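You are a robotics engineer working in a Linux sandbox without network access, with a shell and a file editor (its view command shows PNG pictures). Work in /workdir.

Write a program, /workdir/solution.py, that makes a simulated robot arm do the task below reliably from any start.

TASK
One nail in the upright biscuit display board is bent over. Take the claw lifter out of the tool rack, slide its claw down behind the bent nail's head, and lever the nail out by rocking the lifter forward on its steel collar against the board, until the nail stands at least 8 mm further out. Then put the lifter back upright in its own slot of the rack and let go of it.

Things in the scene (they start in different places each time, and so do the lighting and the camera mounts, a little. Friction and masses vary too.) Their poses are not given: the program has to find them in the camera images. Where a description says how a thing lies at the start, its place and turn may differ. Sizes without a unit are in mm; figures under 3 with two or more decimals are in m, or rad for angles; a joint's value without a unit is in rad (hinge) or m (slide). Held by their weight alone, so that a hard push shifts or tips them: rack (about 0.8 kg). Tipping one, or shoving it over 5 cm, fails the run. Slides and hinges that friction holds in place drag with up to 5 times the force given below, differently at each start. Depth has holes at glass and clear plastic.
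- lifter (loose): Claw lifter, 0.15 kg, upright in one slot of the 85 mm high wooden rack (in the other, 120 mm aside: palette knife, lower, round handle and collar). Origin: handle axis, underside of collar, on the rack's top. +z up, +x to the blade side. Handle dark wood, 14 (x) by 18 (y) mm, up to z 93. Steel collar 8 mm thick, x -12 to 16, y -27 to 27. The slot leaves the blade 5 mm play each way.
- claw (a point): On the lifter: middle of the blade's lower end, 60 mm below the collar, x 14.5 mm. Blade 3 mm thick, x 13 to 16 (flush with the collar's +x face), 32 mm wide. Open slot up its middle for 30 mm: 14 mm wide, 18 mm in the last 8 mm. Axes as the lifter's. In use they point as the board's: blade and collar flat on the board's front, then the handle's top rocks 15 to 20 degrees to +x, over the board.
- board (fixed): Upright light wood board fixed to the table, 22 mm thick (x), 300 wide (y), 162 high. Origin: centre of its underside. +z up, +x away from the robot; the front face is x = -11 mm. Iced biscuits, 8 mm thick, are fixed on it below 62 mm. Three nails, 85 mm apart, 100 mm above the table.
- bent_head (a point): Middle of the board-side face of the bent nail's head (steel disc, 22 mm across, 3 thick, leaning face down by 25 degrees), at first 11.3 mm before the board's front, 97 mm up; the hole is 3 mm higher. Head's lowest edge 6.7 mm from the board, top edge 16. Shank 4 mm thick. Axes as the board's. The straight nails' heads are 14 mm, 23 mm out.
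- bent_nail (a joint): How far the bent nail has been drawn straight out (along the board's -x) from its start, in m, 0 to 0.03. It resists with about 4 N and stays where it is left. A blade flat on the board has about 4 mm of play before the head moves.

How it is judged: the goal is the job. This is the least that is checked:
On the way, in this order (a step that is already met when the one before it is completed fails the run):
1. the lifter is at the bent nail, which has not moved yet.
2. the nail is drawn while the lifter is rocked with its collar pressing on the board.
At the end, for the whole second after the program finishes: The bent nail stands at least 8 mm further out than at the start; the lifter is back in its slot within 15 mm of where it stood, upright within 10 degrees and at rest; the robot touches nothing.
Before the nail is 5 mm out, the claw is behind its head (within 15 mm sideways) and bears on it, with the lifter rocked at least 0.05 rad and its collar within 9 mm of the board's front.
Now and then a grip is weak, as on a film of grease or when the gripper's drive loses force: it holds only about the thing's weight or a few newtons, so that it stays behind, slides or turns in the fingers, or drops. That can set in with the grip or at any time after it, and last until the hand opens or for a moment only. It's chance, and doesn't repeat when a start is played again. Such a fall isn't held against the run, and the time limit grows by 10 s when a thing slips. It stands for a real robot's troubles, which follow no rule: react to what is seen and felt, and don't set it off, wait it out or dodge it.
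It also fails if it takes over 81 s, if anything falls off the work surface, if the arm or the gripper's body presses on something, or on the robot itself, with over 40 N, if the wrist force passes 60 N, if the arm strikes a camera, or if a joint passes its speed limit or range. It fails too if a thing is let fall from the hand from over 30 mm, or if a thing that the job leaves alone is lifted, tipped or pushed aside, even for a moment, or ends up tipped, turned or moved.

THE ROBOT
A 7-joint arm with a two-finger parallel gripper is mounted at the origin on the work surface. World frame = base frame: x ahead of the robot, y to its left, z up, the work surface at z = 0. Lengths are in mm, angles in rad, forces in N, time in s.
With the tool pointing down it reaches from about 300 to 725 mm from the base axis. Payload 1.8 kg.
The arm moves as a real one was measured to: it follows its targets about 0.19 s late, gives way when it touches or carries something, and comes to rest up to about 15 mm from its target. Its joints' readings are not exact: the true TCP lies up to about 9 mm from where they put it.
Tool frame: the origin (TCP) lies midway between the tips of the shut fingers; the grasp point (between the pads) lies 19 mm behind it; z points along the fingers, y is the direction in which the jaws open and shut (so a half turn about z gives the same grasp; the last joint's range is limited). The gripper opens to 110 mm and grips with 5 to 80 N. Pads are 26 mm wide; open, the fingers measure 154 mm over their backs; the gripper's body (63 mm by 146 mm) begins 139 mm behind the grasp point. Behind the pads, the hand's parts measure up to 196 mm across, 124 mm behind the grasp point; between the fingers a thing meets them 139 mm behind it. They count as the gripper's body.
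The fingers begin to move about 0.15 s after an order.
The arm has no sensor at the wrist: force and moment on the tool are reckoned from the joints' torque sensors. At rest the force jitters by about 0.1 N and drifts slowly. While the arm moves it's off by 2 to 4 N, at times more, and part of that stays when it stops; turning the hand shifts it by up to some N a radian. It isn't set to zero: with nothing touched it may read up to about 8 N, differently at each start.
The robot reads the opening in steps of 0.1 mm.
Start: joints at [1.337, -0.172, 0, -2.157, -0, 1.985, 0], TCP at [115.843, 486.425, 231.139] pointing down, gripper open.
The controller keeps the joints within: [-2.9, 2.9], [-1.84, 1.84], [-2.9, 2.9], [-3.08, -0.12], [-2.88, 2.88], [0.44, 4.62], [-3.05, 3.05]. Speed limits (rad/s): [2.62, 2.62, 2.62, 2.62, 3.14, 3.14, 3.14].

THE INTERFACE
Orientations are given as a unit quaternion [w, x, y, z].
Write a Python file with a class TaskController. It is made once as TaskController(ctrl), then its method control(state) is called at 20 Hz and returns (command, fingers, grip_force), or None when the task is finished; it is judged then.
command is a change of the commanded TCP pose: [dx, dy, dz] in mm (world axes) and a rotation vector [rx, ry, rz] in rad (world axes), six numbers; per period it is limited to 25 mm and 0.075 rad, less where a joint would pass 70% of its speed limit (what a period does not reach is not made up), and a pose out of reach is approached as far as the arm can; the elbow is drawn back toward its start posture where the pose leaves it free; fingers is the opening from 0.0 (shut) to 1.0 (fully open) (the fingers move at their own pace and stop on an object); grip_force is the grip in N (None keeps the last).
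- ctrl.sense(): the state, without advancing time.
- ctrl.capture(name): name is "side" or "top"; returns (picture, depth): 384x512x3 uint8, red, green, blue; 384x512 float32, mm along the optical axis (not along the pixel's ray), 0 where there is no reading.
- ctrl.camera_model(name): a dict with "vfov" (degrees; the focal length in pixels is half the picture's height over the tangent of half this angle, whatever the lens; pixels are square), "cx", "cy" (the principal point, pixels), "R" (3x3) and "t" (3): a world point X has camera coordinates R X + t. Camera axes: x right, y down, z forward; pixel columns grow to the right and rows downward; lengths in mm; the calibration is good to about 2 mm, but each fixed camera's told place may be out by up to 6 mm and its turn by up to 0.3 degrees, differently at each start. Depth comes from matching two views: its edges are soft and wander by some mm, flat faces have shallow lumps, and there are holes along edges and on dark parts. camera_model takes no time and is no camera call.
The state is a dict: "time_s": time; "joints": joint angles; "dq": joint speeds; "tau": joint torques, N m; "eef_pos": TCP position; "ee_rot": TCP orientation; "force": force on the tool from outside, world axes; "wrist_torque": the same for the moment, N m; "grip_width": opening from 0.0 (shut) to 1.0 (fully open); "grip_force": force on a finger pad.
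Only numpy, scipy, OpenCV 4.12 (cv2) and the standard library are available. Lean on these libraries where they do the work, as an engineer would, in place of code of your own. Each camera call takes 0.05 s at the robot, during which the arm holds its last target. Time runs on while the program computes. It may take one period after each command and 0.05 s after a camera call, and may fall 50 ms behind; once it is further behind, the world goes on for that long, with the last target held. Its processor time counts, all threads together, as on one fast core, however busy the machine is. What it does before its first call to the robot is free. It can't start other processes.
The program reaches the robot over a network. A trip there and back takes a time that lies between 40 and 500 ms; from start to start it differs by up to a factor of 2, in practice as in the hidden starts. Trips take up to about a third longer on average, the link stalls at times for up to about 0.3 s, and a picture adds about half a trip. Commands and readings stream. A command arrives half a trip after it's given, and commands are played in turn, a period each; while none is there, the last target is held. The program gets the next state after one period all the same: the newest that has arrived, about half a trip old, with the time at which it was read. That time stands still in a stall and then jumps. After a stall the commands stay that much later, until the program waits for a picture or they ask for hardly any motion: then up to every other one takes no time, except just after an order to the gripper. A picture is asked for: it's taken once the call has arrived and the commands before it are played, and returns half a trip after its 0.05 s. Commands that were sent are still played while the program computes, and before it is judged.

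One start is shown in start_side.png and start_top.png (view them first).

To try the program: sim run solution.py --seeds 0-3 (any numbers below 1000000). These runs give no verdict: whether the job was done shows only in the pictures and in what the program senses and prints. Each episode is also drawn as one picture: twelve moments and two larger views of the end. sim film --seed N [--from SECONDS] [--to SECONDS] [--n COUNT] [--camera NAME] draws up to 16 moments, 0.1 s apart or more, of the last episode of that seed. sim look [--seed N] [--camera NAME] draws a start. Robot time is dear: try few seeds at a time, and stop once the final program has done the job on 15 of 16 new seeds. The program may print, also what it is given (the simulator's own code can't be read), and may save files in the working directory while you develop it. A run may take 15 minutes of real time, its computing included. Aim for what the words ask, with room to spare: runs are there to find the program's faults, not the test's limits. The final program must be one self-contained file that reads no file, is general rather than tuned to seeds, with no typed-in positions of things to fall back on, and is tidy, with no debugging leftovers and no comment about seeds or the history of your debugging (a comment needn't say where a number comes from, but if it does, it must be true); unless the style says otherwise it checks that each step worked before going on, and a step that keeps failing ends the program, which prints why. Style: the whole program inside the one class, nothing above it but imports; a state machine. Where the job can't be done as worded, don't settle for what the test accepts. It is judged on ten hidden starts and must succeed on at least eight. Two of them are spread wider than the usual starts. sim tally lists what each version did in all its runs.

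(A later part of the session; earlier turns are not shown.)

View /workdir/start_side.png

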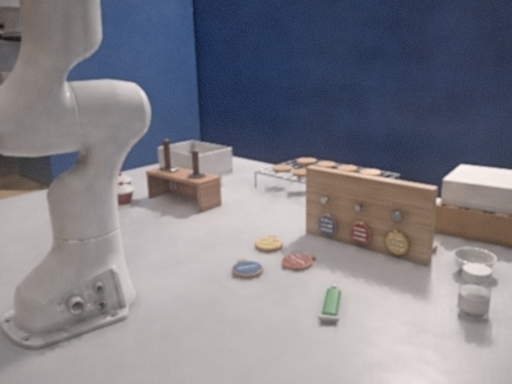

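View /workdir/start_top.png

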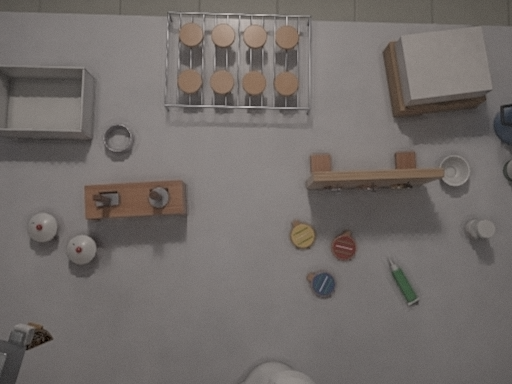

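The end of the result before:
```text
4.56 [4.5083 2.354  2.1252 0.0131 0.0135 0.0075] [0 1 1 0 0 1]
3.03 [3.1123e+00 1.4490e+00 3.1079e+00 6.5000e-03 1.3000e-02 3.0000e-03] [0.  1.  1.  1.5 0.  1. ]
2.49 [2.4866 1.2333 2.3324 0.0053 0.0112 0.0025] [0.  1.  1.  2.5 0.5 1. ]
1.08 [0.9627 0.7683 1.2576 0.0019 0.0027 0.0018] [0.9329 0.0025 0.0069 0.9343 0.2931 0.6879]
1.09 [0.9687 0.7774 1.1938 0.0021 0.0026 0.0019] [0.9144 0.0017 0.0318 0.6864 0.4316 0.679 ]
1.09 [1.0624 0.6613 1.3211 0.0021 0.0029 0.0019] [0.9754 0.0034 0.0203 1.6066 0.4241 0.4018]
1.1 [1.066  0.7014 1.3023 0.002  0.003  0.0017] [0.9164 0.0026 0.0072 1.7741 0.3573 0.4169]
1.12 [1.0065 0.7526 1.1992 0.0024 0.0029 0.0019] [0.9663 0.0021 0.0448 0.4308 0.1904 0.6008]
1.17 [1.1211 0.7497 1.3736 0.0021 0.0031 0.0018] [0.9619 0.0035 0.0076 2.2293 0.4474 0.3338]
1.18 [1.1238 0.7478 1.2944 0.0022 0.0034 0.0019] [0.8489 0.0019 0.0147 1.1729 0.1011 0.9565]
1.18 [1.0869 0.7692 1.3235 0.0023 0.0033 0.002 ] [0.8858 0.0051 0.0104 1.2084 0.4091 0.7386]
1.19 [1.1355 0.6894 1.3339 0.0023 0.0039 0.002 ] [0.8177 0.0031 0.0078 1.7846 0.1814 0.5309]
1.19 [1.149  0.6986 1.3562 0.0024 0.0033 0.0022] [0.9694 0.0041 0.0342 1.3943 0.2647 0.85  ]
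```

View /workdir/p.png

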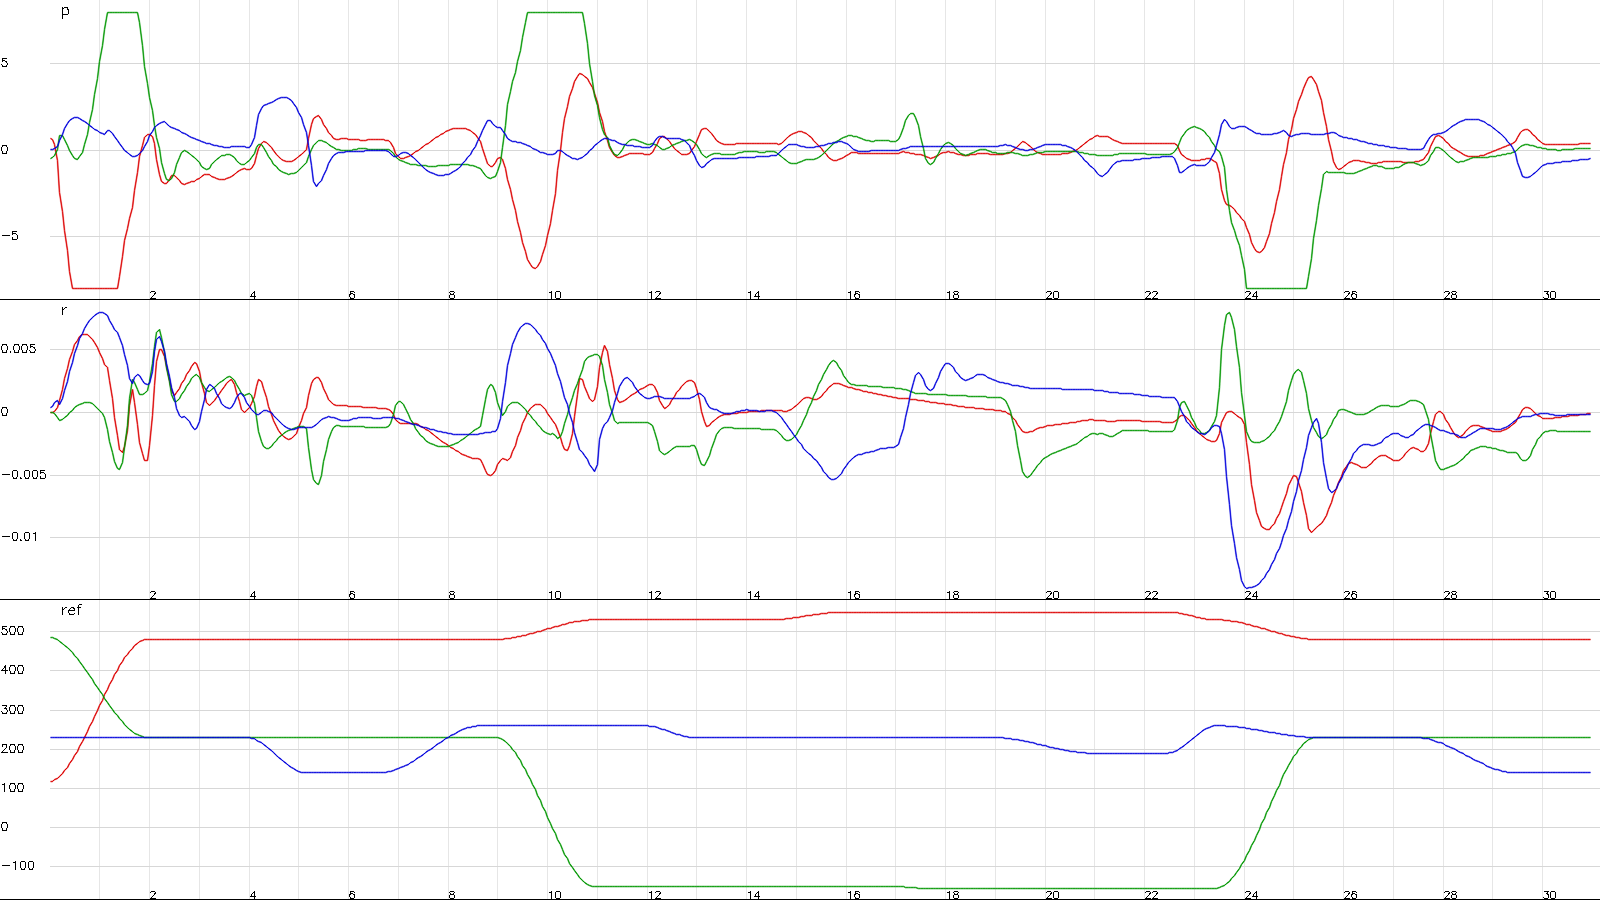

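```bash
cd /workdir; cat > per.py <<'E'
import numpy as np,cv2,pickle,itertools
from scipy.optimize import least_squares
from scipy.spatial.transform import Rotation as Ro
def project(m,X):
    c=X@m['R'].T+m['t'];f=192/np.tan(np.radians(m['vfov']/2));return c[...,:2]/c[...,2:]*f+[m['cx'],m['cy']]
def cloud(m,dep):
    f=192/np.tan(np.radians(m['vfov']/2));v,u=np.mgrid[:384,:512]
    return (np.stack([(u-m['cx'])/f*dep,(v-m['cy'])/f*dep,dep],-1)-m['t'])@m['R']
def box(x,y,z): return np.array(list(itertools.product(x,y,z)),float)
def disc(r,z,n=12):
    a=np.arange(n)*2*np.pi/n;return np.array([[r*np.cos(t),r*np.sin(t),h] for t in a for h in z])
def place(G,p,R): return [[R.apply(s)+p for s in g] for g in G]
def Rz(a): return Ro.from_rotvec([0,0,a])
def cover(m,G,pix,soft):
    L=[];free=np.ones(len(pix))
    for g in G[::-1]:
        c=0
        for s in g:
            uv=project(m,s);h=uv[cv2.convexHull(uv.astype('f4'),returnPoints=False)[:,0]]
            e=np.roll(h,-1,0)-h;n=e[:,::-1]*[1,-1]/(np.linalg.norm(e,axis=1)[:,None]+1e-9)
            d=(n@pix.T-(n*h).sum(1)[:,None]).max(0)
            c=c+.5-.5*np.tanh(d/(1.2*soft))
        c=np.minimum(c,1);L.append(c*free);free=free*(1-c)
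    return np.array(L[::-1]+[free]).T
def fit(m,F,build,x0,blurs=(2,0),margin=4,sc=.03):
    x=np.array(x0,float)
    for b in blurs:
        I=cv2.GaussianBlur(F,(0,0),b) if b else F;soft=np.hypot(b,.8)
        M=np.zeros((384,512),'u1')
        for g in build(x):
            for s in g: cv2.fillConvexPoly(M,cv2.convexHull(project(m,s).round().astype('i4')),1)
        k=2*int(margin+2*b)+1;v,u=np.nonzero(cv2.dilate(M,np.ones((k,k))));pix=np.c_[u,v].astype(float);y=I[v,u].reshape(len(u),-1)
        def res(x):
            A=cover(m,build(x),pix,soft);return (y-A@np.linalg.solve(A.T@A+1e-3*np.eye(A.shape[1]),A.T@y)).ravel()
        r=least_squares(res,x,loss='cauchy',f_scale=sc,x_scale='jac',max_nfev=15,ftol=1e-4);x=r.x
    return x,r.cost
def warm(im,white):
    c=im/white;return np.clip((c[...,0]-c[...,2])/(c.sum(-1)+.15),0,1).astype('f4')
def draw(m,im,G,s=6,pad=10):
    uv=np.vstack([project(m,p) for g in G for p in g]);lo=np.maximum(uv.min(0).astype(int)-pad,0);hi=uv.max(0).astype(int)+pad
    c=im[lo[1]:hi[1],lo[0]:hi[0]].astype('f4');c=(c*255/np.percentile(c,99)).clip(0,255).astype('u1')
    c=c[:,:,::-1] if c.ndim==3 else np.dstack([c]*3)
    c=cv2.resize(c,None,fx=s,fy=s,interpolation=2)
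    for g in G:
        for p in g: cv2.polylines(c,[cv2.convexHull(((project(m,p)-lo+.5)*s).round().astype('i4'))],True,(0,255,0),1)
    return c
def tile(fn,L,n=3):
    h=max(i.shape[0] for i in L);w=max(i.shape[1] for i in L);L=[np.pad(i,((0,h-i.shape[0]),(0,w-i.shape[1]),(0,0))) for i in L];L+=[L[0]*0]*(-len(L)%n)
    cv2.imwrite(fn,np.vstack([np.hstack(L[i:i+n]) for i in range(0,len(L),n)]))
E
cat > v.py <<'E'
from per import *
np.set_printoptions(precision=2,suppress=True,linewidth=150)
A=[];B=[]
for k in range(8):
    d=pickle.load(open('data/g%d.pk'%k,'rb'));W={};I={}
    for n in('side','top'):
        I[n]=np.mean([x[0] for x in d[n]],0);dep=d[n][0][1];P=cloud(d[n+'_m'],dep)
        t=(dep>0)&(abs(P[...,2])<25)&(abs(P[...,0]-450)<250)&(abs(P[...,1])<450);W[n]=warm(I[n],np.median(I[n][t],0))
    m=d['top_m'];h=P[...,2]-np.median(P[...,2][t]);w=W['top']
    def rect(mask,L):
        n,lab=cv2.connectedComponents(cv2.morphologyEx(mask.astype('u1'),cv2.MORPH_CLOSE,np.ones((5,5))));o=[]
        for i in range(1,n):
            s=(lab==i)&mask
            if s.sum()>150:
                p=P[s][:,:2];c=p.mean(0);e,v=np.linalg.eigh(np.cov(p.T));a=v[:,0]*np.sign(v[0,0]);o.append((np.abs(np.sqrt(12*e)[::-1]-L).sum(),c,np.arctan2(a[1],a[0]),np.sqrt(12*e),np.median(h[s])))
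        return min(o,key=lambda o:o[0])
    r=rect((dep>0)&(w>.06)&(abs(h-85)<20),(225,75));b=rect((dep>0)&(w>.06)&(h>135)&(h<185),(300,22))
    print(k,r[3:],b[3:],np.median(P[...,2][t]),np.median(w[abs(h-85)<10]))
    bd=lambda x:place([[box((-x[3]/2,x[3]/2),(-x[4]/2,x[4]/2),(75,85))]],[x[0],x[1],0],Rz(x[2]))
    x,c=fit(m,w,bd,[*r[1],r[2],75,225]);print(' rack',x,np.r_[*r[1],r[2]]-x[:3])
    bb=lambda x:place([[box((-11,11),(-150,150),(0,162))]],[x[0],x[1],0],Rz(x[2]))
    xb,c=fit(m,w,bb,[*b[1],b[2]]);print(' board',xb,np.r_[*b[1],b[2]]-xb)
    A+=[draw(m,w,bd(x),4),draw(m,w,bb(xb),4)];B+=[draw(d['side_m'],W['side'],bd(x),4,30),draw(d['side_m'],W['side'],bb(xb),4)]
tile('a.png',A,4);tile('b.png',B,4)
E
python3 v.py
```

View /workdir/a.png

View /workdir/b.png

```text
0 (array([ 77.72, 230.79]), np.float64(82.07220048319036)) (array([ 24.49, 288.26]), np.float64(155.08348983072105)) 4.964404743931805 0.13158284
 rack [435.02 233.09   0.02  80.17 234.59] [-2.01 -1.42  0.01]
 board [ 601.63 -176.01   -0.23] [-7.85  6.53  0.01]
1 (array([ 81.65, 225.56]), np.float64(83.15991214158946)) (array([ 21.3, 291. ]), np.float64(156.95503560924774)) -2.479147546018329 0.11563669
 rack [458.78 334.58   0.11  80.01 235.28] [-0.27 -1.29  0.01]
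 board [ 583.97 -103.89    0.38] [ 0.7  -3.72 -0.  ]
2 (array([ 78.67, 223.4 ]), np.float64(81.80649061801921)) (array([ 20.95, 279.94]), np.float64(154.2655498914229)) 6.682772898588309 0.12675399
 rack [445.1  267.72  -0.27  79.73 236.83] [-4.38 -2.01 -0.03]
 board [548.41 -41.1    0.04] [-4.01  5.49  0.  ]
3 (array([ 78.82, 219.04]), np.float64(83.58112583729026)) (array([ 20.7 , 282.88]), np.float64(154.24584573571053)) -4.192791594219675 0.12924576
 rack [500.54 182.23  -0.07  79.64 230.27] [-2.7   3.29  0.02]
 board [ 558.08 -158.52    0.16] [-3.44  0.92  0.01]
4 (array([ 80.33, 220.92]), np.float64(82.06890154387558)) (array([ 22.05, 292.93]), np.float64(153.08493246143962)) 11.415762709514578 0.1179387
 rack [512.69 265.31   0.21  78.45 231.46] [-3.35 -1.43  0.02]
 board [ 622.45 -114.52    0.08] [-9.26  7.6  -0.01]
5 (array([ 79.75, 227.4 ]), np.float64(82.40342256514032)) (array([ 23.28, 292.68]), np.float64(154.81671925041877)) -1.9562536278300018 0.13271469
 rack [556.51 178.07  -0.08  78.72 229.01] [-3.5  -2.71  0.03]
 board [ 587.05 -176.88   -0.18] [-6.57 -3.37  0.01]
6 (array([ 78.57, 230.16]), np.float64(81.99776002239648)) (array([ 18.77, 284.91]), np.float64(155.51303965586)) -3.3844044534537514 0.12725845
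 rack [402.38 315.98   0.48  79.93 236.51] [-0.88 -0.84 -0.02]
 board [488.95 -86.45   0.04] [-3.89  3.59  0.01]
7 (array([ 79.84, 231.66]), np.float64(82.53821268326975)) (array([ 19.38, 283.61]), np.float64(155.20346748210866)) 2.6450548283097977 0.12607068
 rack [435.52 207.51  -0.04  79.13 230.87] [-2.32 -1.25  0.01]
 board [ 493.48 -131.1     0.05] [-2.76  1.8   0.02]
```

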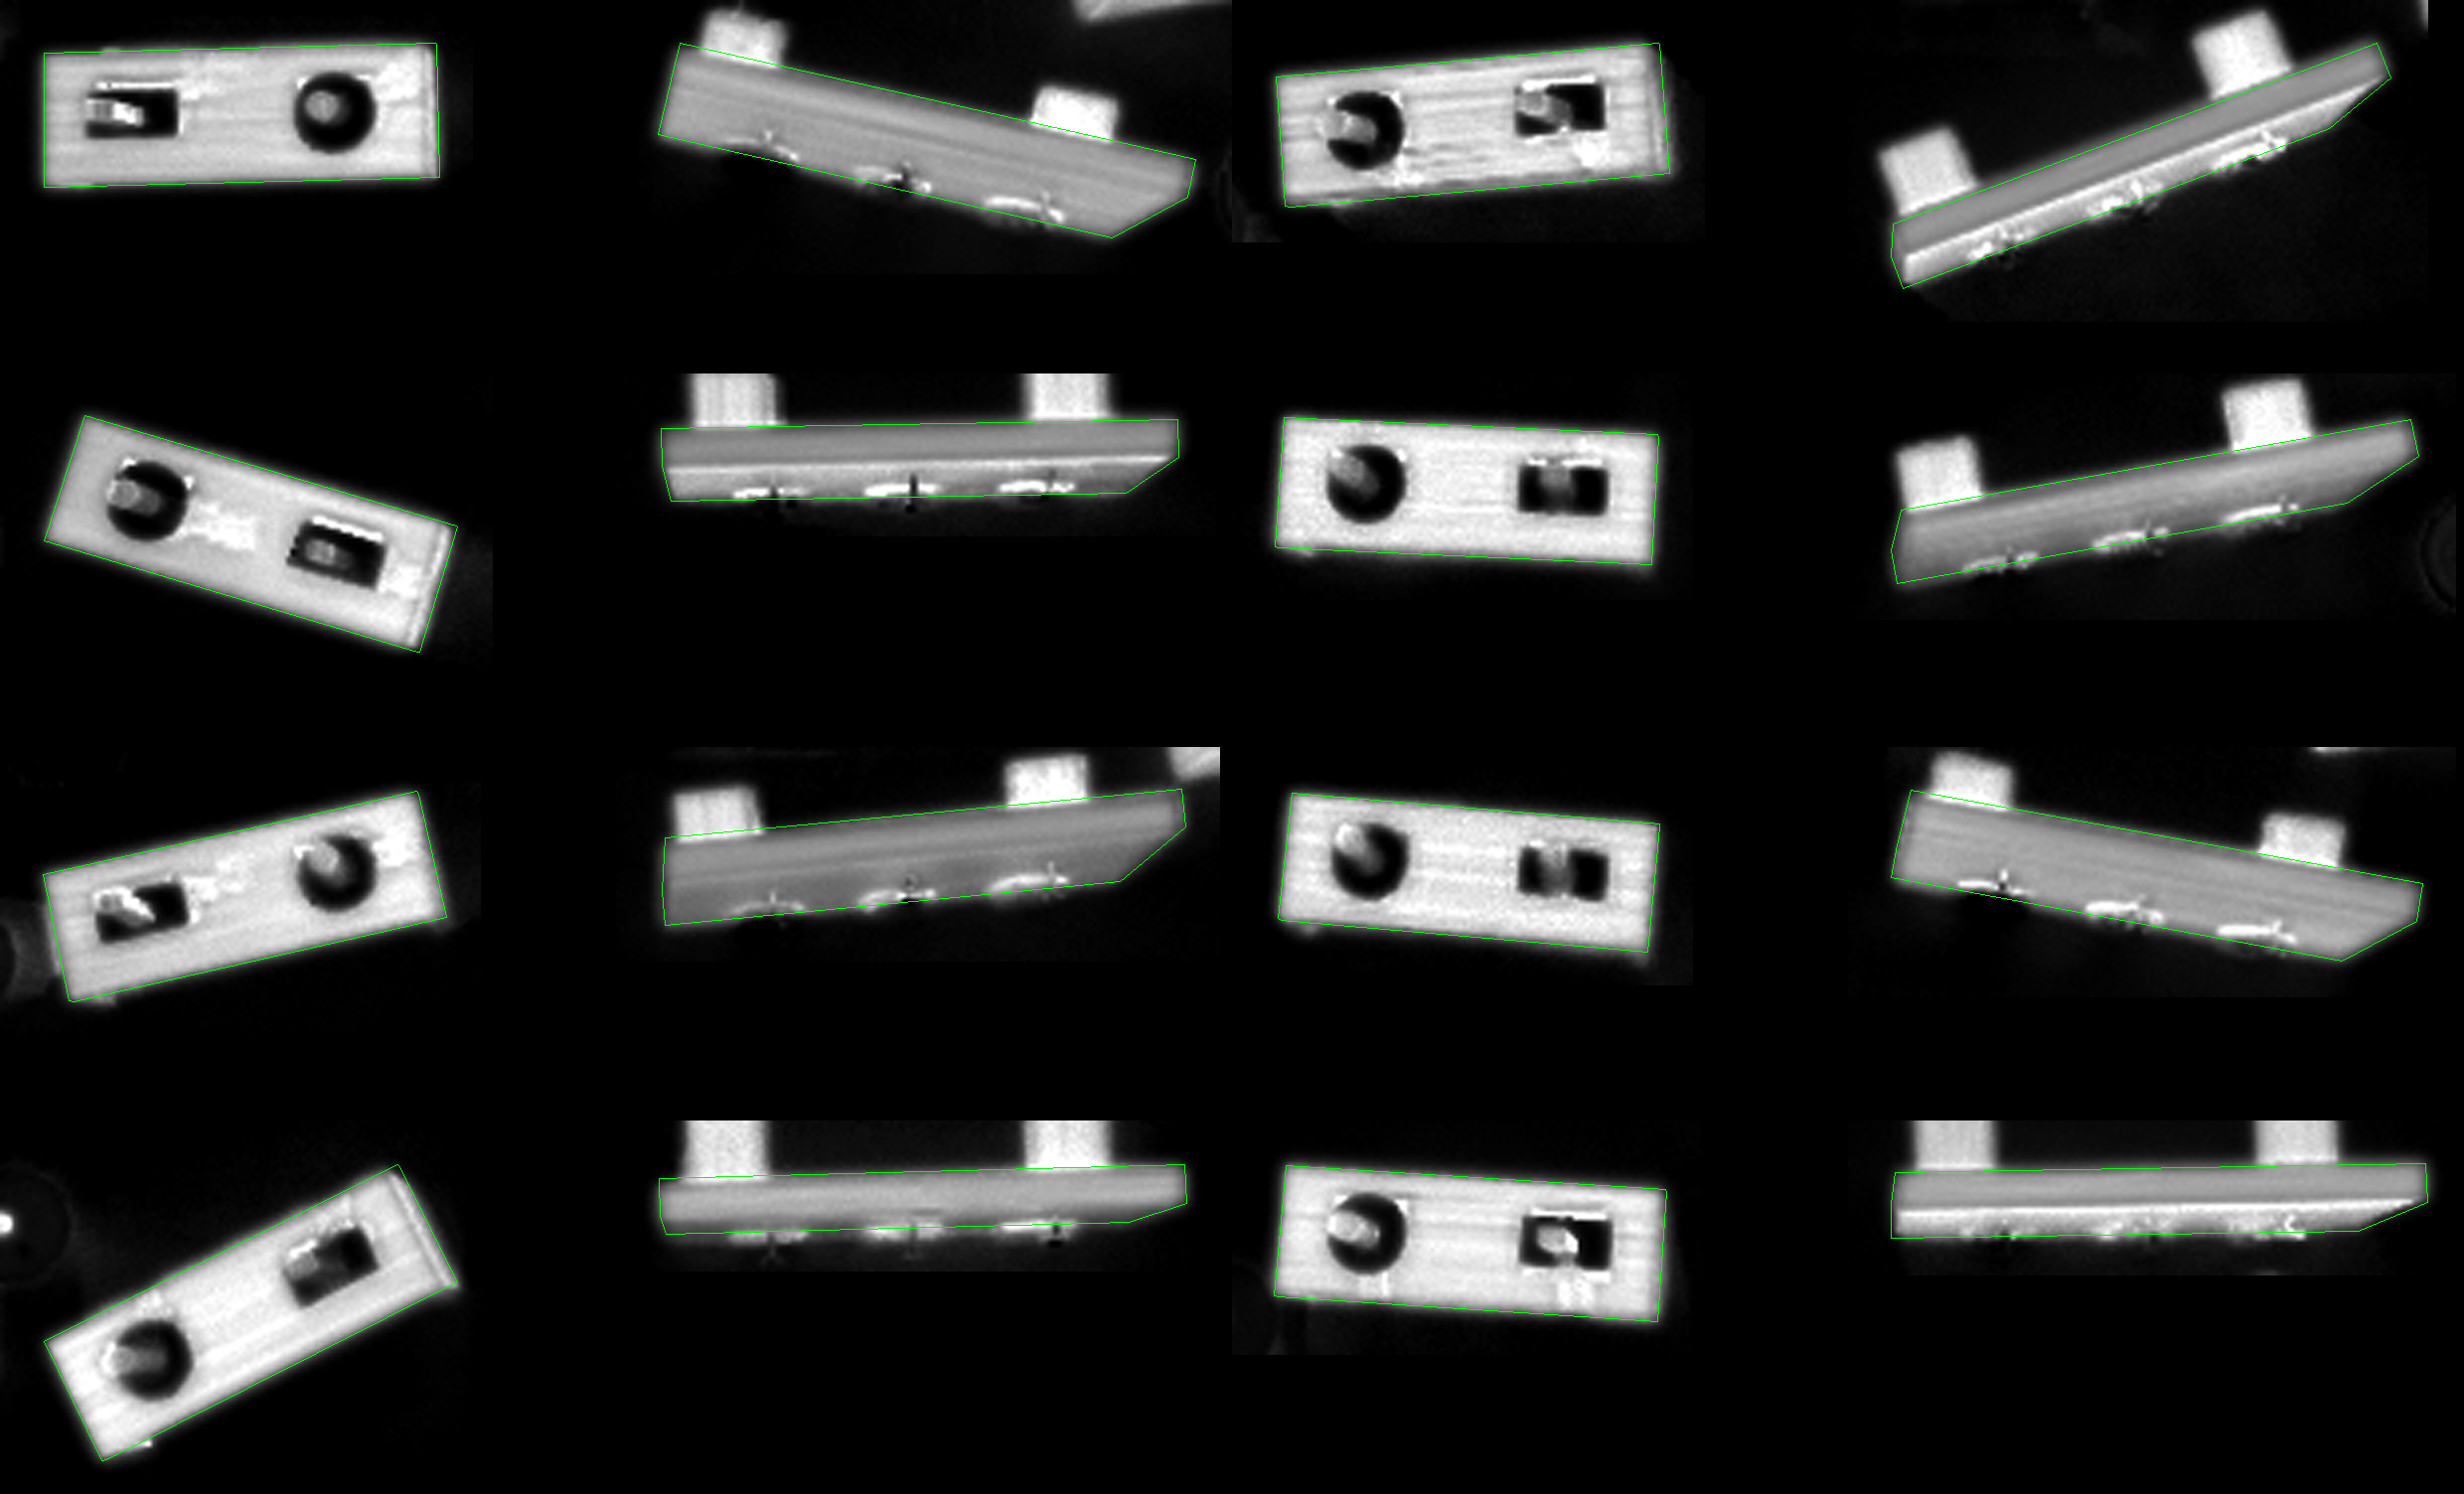

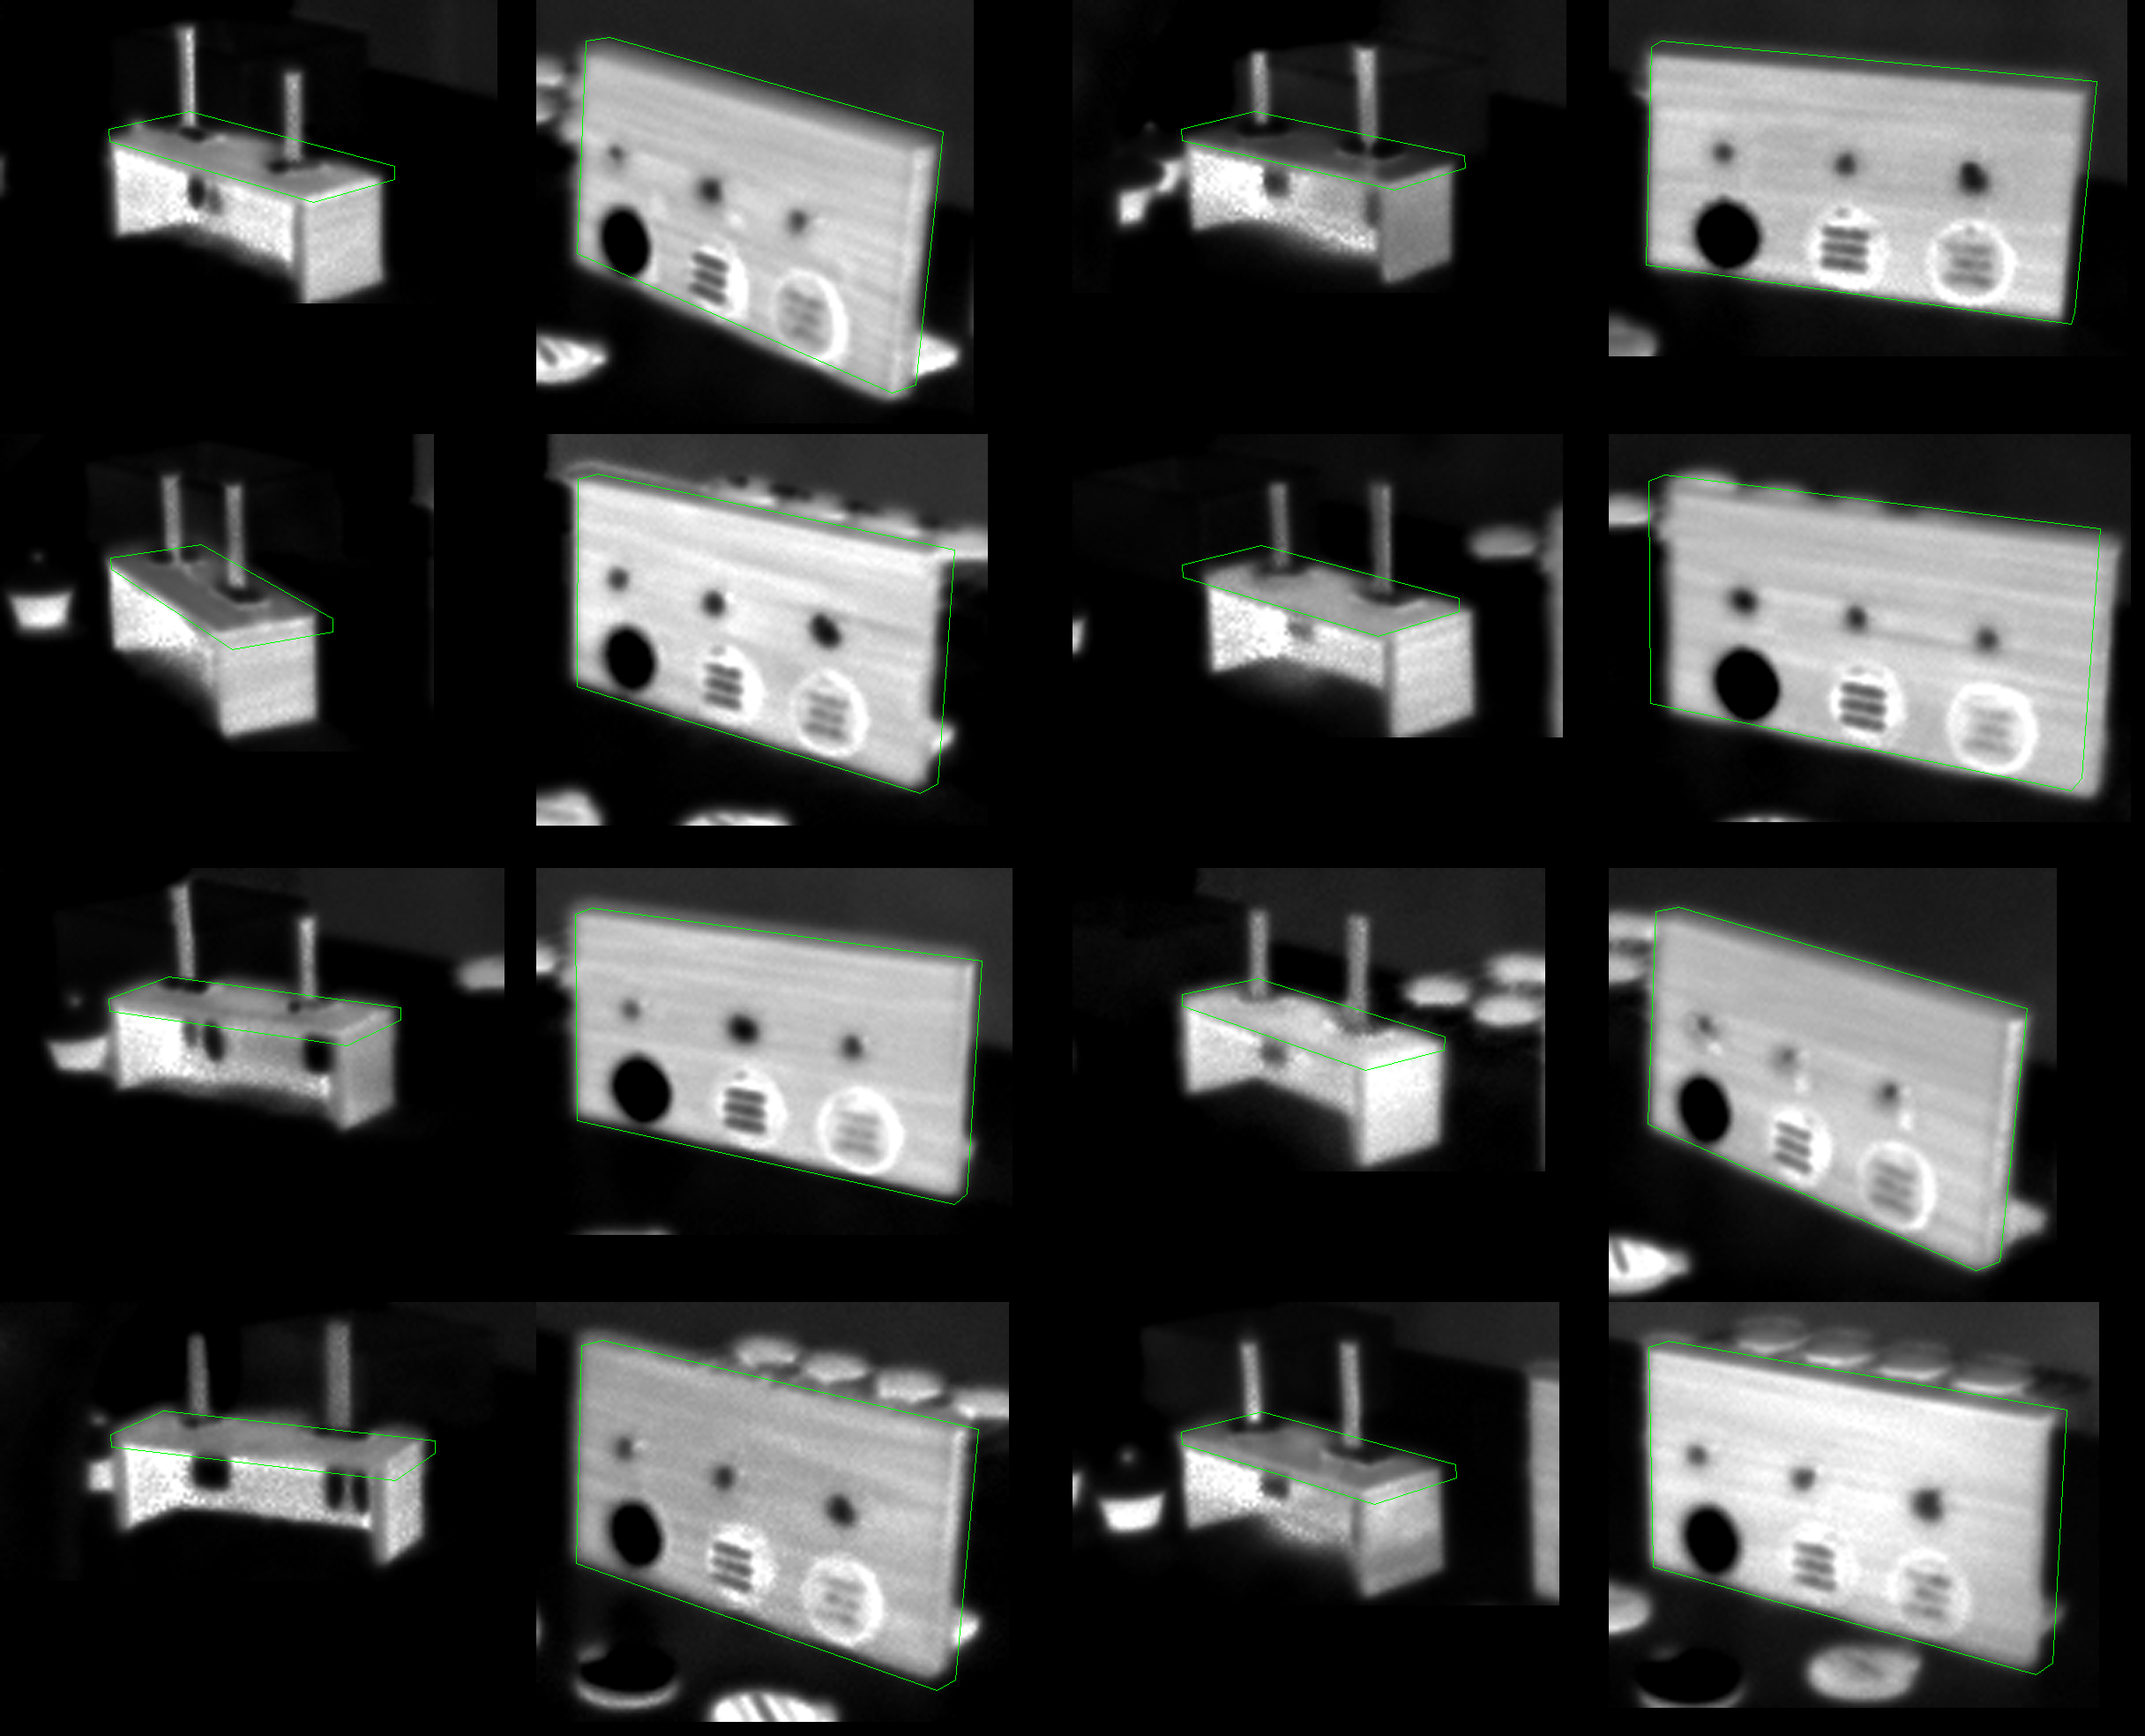

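```bash
cd /workdir; cat > v.py <<'E'
from per import *
import time
np.set_printoptions(precision=2,suppress=True,linewidth=150)
log,pics,M=pickle.load(open('data/ex1.pk','rb'))
def white(m,im,dep):
    P=cloud(m,dep);t=(dep>0)&(abs(P[...,2])<25)&(abs(P[...,0]-450)<250)&(abs(P[...,1])<450);return np.median(im[t],0)
def plane(m,X):
    r=X+m['R'].T@m['t'];r/=np.linalg.norm(r);u=np.cross(r,m['R'][1]);u/=np.linalg.norm(u);return np.array([-u,np.cross(u,r)])
A=[]
for i,k,n in((3,1,'side'),(4,1,'side'),(6,1,'side'),(7,1,'side'),(2,2,'top')):
    st=pics[i][0];m=M[n];im=pics[i][k][0].astype('f4');w=warm(im,white(m,*pics[0][k]));R=Ro.from_quat(np.roll(st['ee_rot'],-1));g=st['grip_width']*55;B=plane(m,st['eef_pos'])
    def bd(x):
        pr=[(0,x[2]),(35,x[3]),(70,x[4]),(115,x[5])] if len(x)>2 else [(0,3),(35,19),(70,30),(115,37)]
        return place([[np.array([[a*13,sg*(g+b*t),-s] for s,t in pr for a in(-1,1) for b in(0,1)]) for sg in(-1,1)]],st['eef_pos']+x[:2]@B,R)
    x,c=fit(m,w,bd,[0,0]);print(x,end=' ')
    if n=='side':x,c=fit(m,w,bd,[*x,3,19,30,37],(0,));
    print(x);A+=[draw(m,im,bd(x)),draw(m,w,bd(x))]
tile('a.png',A,5)
A=[]
def rack(W,L,t=8): return [box((-W/2,W/2),(-L/2,L/2),(77,85)),box((W/2-t,W/2),(-L/2,L/2),(0,85)),box((-W/2,W/2),(-L/2,-L/2+t),(0,85)),box((-W/2,W/2),(L/2-t,L/2),(0,85))]
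RK=[(435.02,233.09,.02),(458.78,334.58,.11),(445.1,267.72,-.27),(500.54,182.23,-.07),(512.69,265.31,.21),(556.51,178.07,-.08),(402.38,315.98,.48),(435.52,207.51,-.04)]
for k in range(8):
    d=pickle.load(open('data/g%d.pk'%k,'rb'));W={};I={}
    for n in('side','top'):
        I[n]=np.mean([x[0] for x in d[n]],0);W[n]=warm(I[n],white(d[n+'_m'],I[n],d[n][0][1]))
    m=d['top_m'];t0=time.time()
    x,c=fit(m,W['top'],lambda x:place([rack(x[3],x[4])],[x[0],x[1],0],Rz(x[2])),[*RK[k],78,228]);print(x,time.time()-t0)
    o=[]
    for sg in(-1,1):
        def bd(y):
            G=[rack(x[3],x[4])[:1],[box((-12,16),(-27,27),(0,8))+[y[0],y[1],85],disc(y[4],(0,8))+[y[2],y[3],85]],[box((-7,7),(-9,9),(8,93))+[y[0],y[1],85],disc(9,(8,75))+[y[2],y[3],85]]]
            return place(G,[x[0],x[1],0],Rz(x[2]))
        y,c=fit(m,W['top'],bd,[0,60*sg,0,-60*sg,23],(0,),0);o.append((c,y,draw(m,I['top'],bd(y))))
    print('   ',o[0][:2],o[1][:2]);A.append(min(o,key=lambda a:a[0])[2])
tile('b.png',A,3)
E
python3 v.py
```

View /workdir/a.png

View /workdir/b.png

```text
[-1.35  4.5 ] [-1.46  4.72 -0.   18.2  31.08 38.5 ]
[-2.94  4.7 ] [-2.81  4.88  0.33 18.25 31.31 36.88]
[-3.46  6.01] [-3.8   6.43  0.01 15.82 30.27 37.45]
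[-4.16  3.71] [-4.35  3.82 -0.03 17.57 30.29 36.66]
[12.3  -4.66] [12.3  -4.66]
[434.15 235.3    0.02  77.67 228.53] 0.04735875129699707
    (np.float64(0.6893583902938258), array([  0.41, -55.92,   2.19,  56.16,  18.66])) (np.float64(0.34748160039096887), array([  0.35,  62.28,   0.3 , -59.  ,  24.21]))
[458.09 338.47   0.11  77.   223.25] 0.037944793701171875
    (np.float64(0.2944015548349324), array([  2.6 , -59.16,   1.37,  60.72,  24.12])) (np.float64(0.5560715938014813), array([  0.97,  64.35,   3.  , -65.09,  17.82]))
[445.02 270.19  -0.27  77.58 228.41] 0.03782248497009277
    (np.float64(0.4040694381068196), array([  1.04, -57.24,   0.93,  63.22,  24.75])) (np.float64(0.7338014923531986), array([  0.44,  66.62,   1.98, -55.48,  18.58]))
[499.88 183.13  -0.07  77.19 224.92] 0.03604412078857422
    (np.float64(0.2306512145216023), array([  0.65, -60.15,   0.97,  59.79,  24.17])) (np.float64(0.6126319841143901), array([ -1.71,  62.62,   4.08, -59.2 ,  22.11]))
[511.72 266.18   0.21  76.51 225.24] 0.05296063423156738
    (np.float64(0.5240664090091738), array([ -3.04, -60.21,   3.55,  58.61,  21.92])) (np.float64(0.2753265875783111), array([  1.5 ,  61.19,   0.79, -59.47,  23.48]))
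[555.81 179.2   -0.08  76.66 223.33] 0.03525352478027344
    (np.float64(0.25282595196164903), array([  1.6 , -60.18,   0.67,  59.42,  23.85])) (np.float64(0.5663474501907334), array([ -0.82,  63.21,   5.8 , -58.87,  22.9 ]))
[400.4  318.55   0.48  78.13 226.7 ] 0.0341646671295166
    (np.float64(0.2892930268457191), array([  0.19, -58.85,   0.04,  60.41,  23.79])) (np.float64(0.5912239597213629), array([ -0.63,  64.7 ,   3.07, -64.6 ,  21.28]))
[434.9  209.05  -0.04  76.58 223.74] 0.04168844223022461
    (np.float64(0.23697336497321783), array([  2.03, -59.95,   1.48,  60.24,  23.94])) (np.float64(0.5564884369828947), array([  0.81,  64.22,   2.97, -59.15,  21.78]))
```

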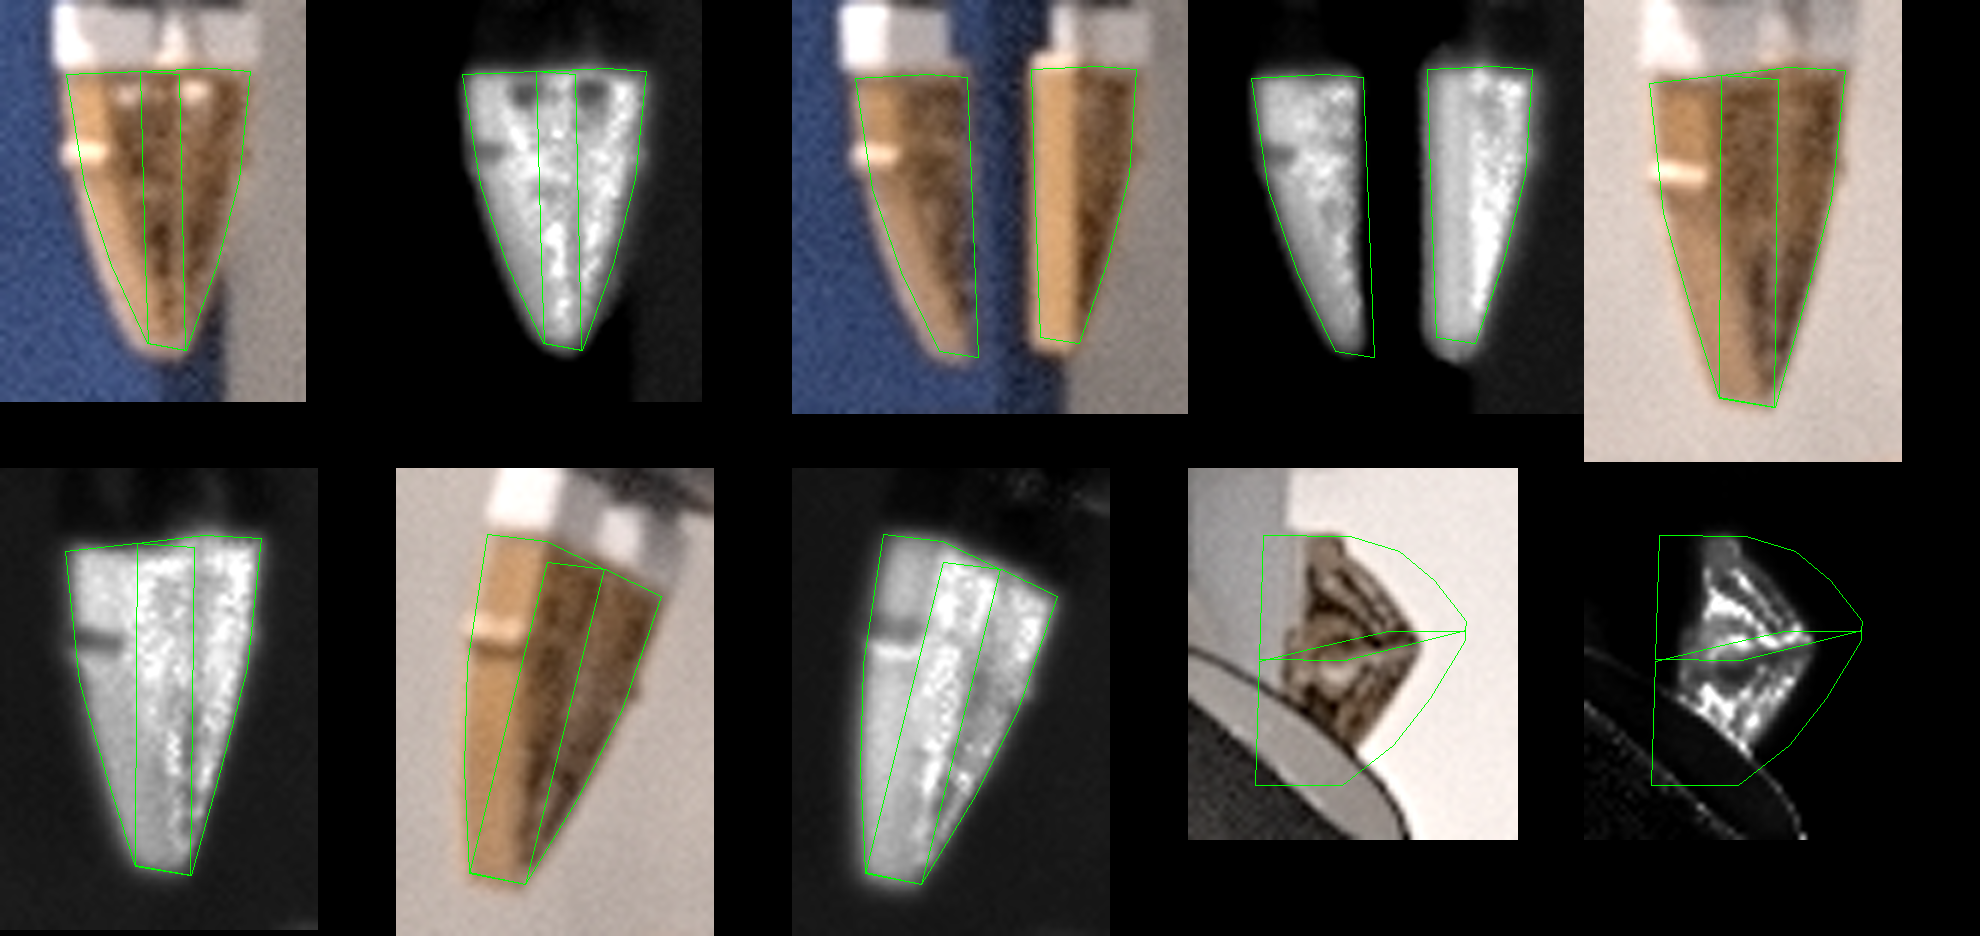

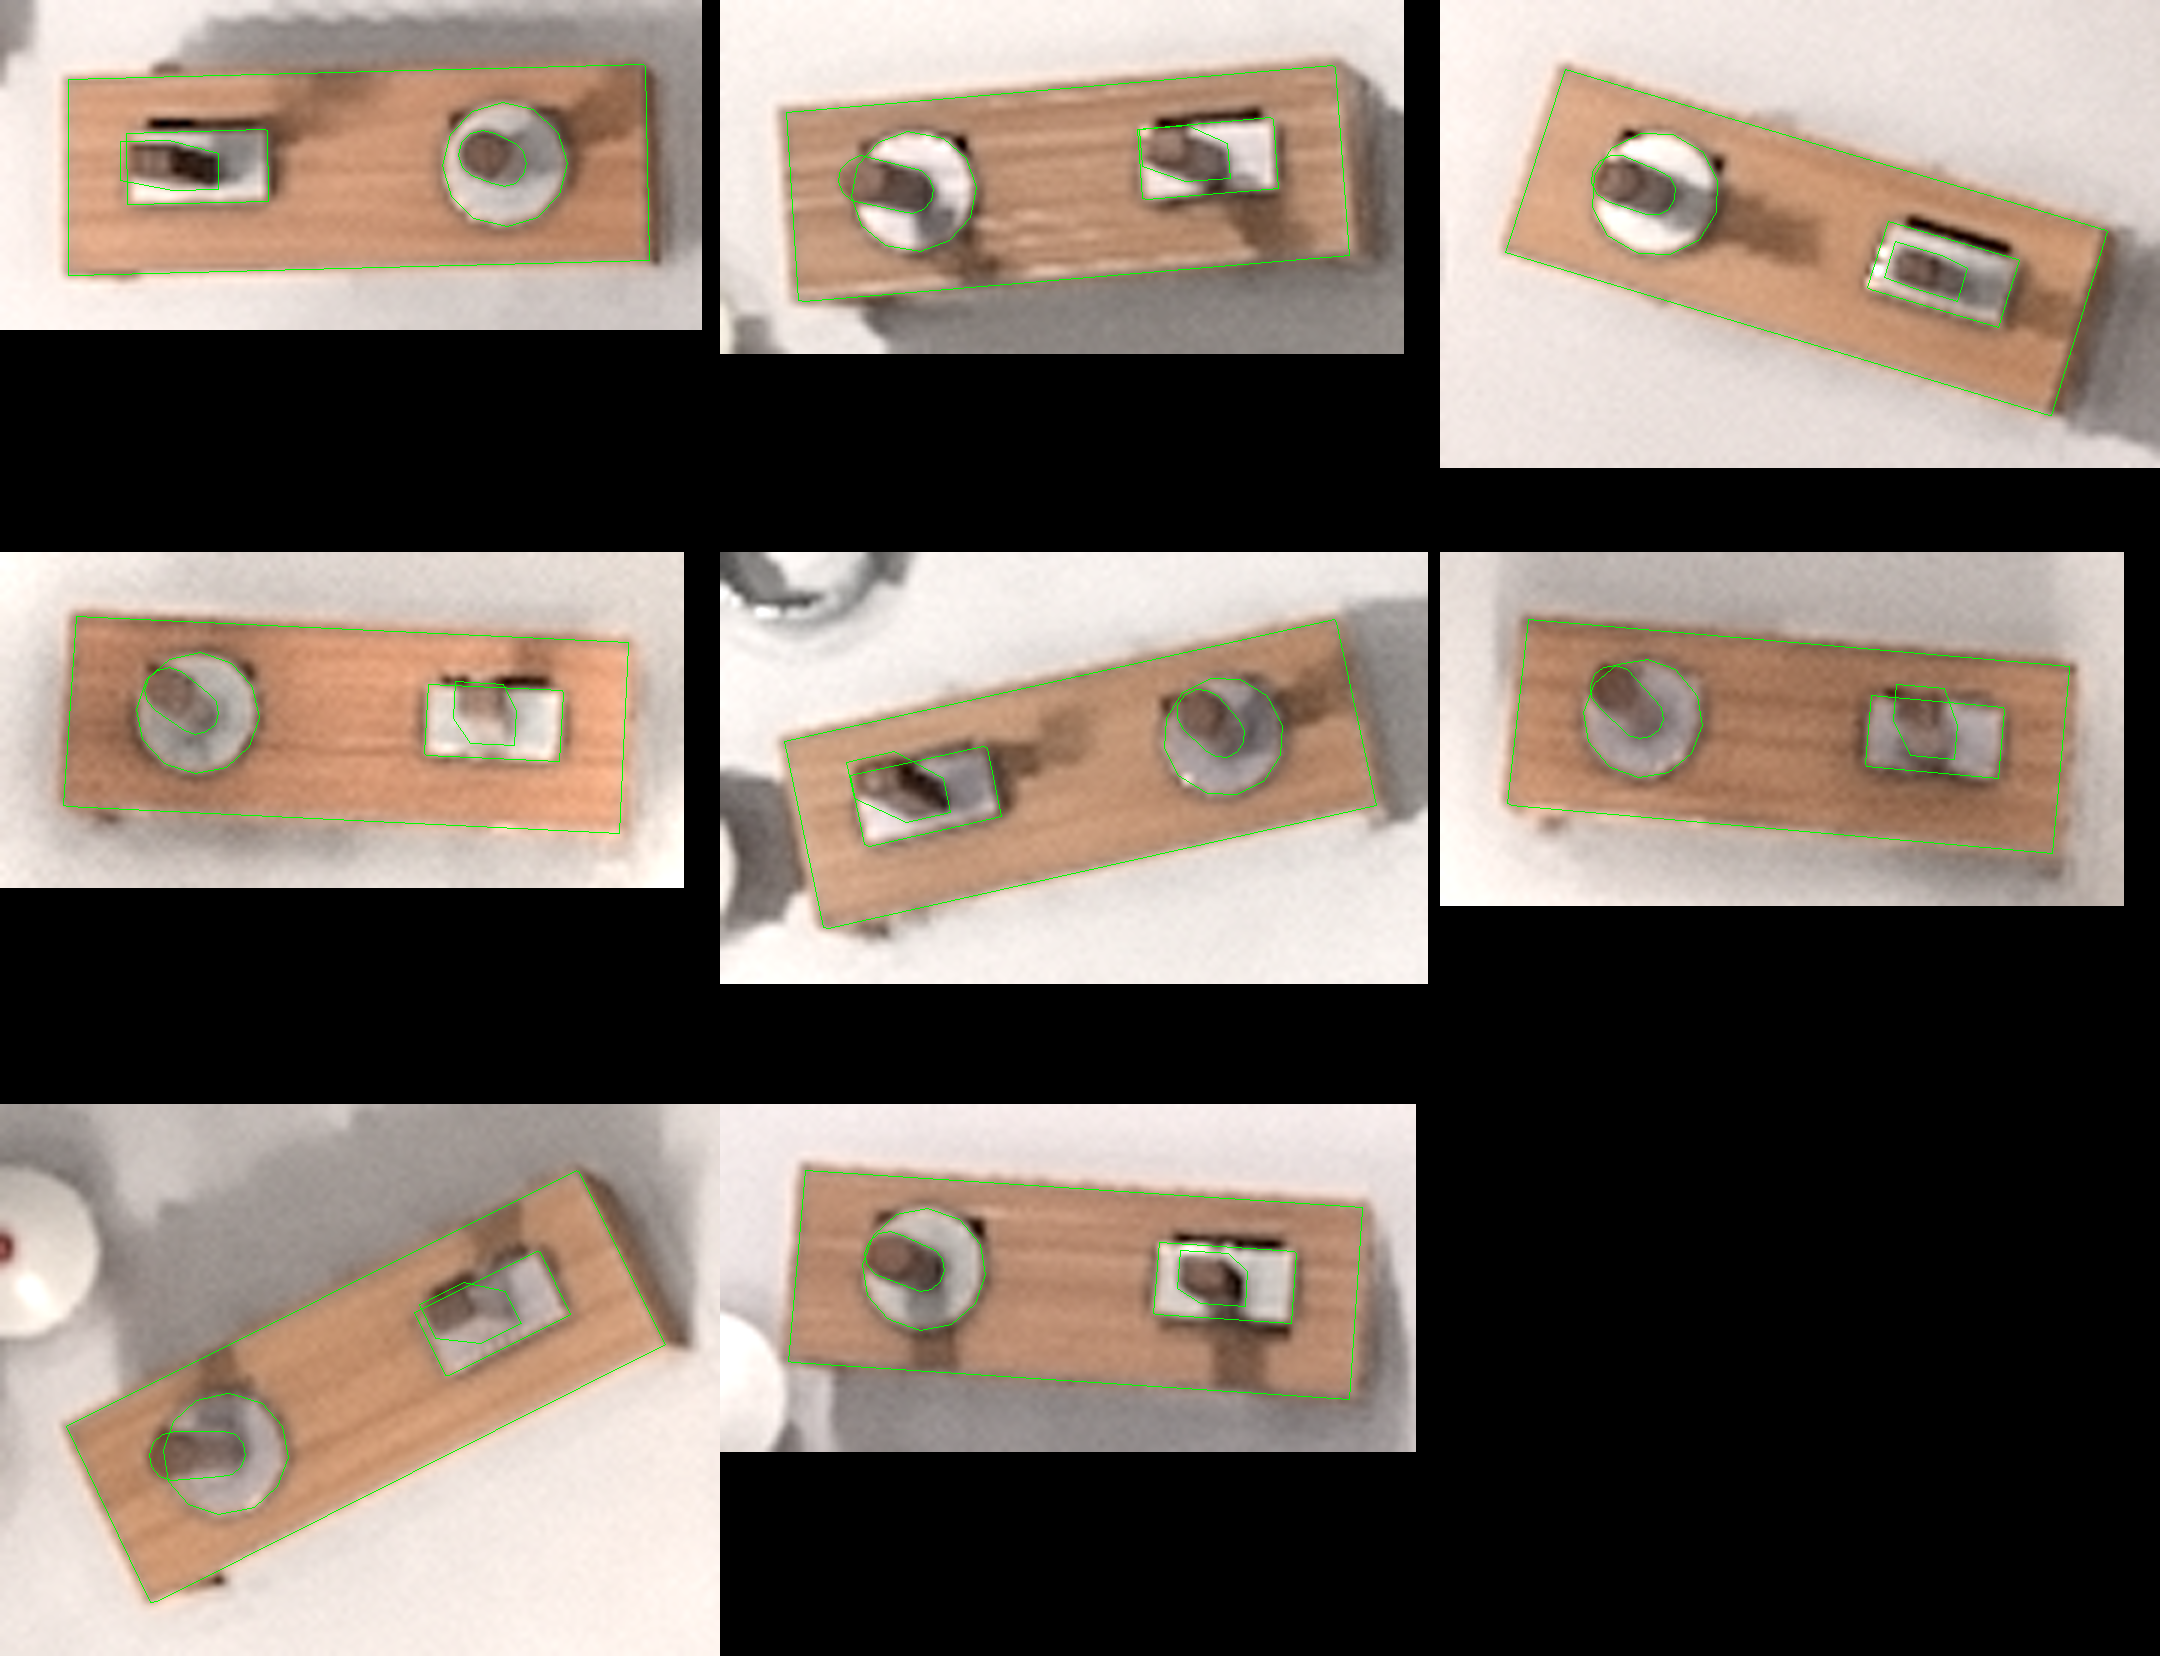

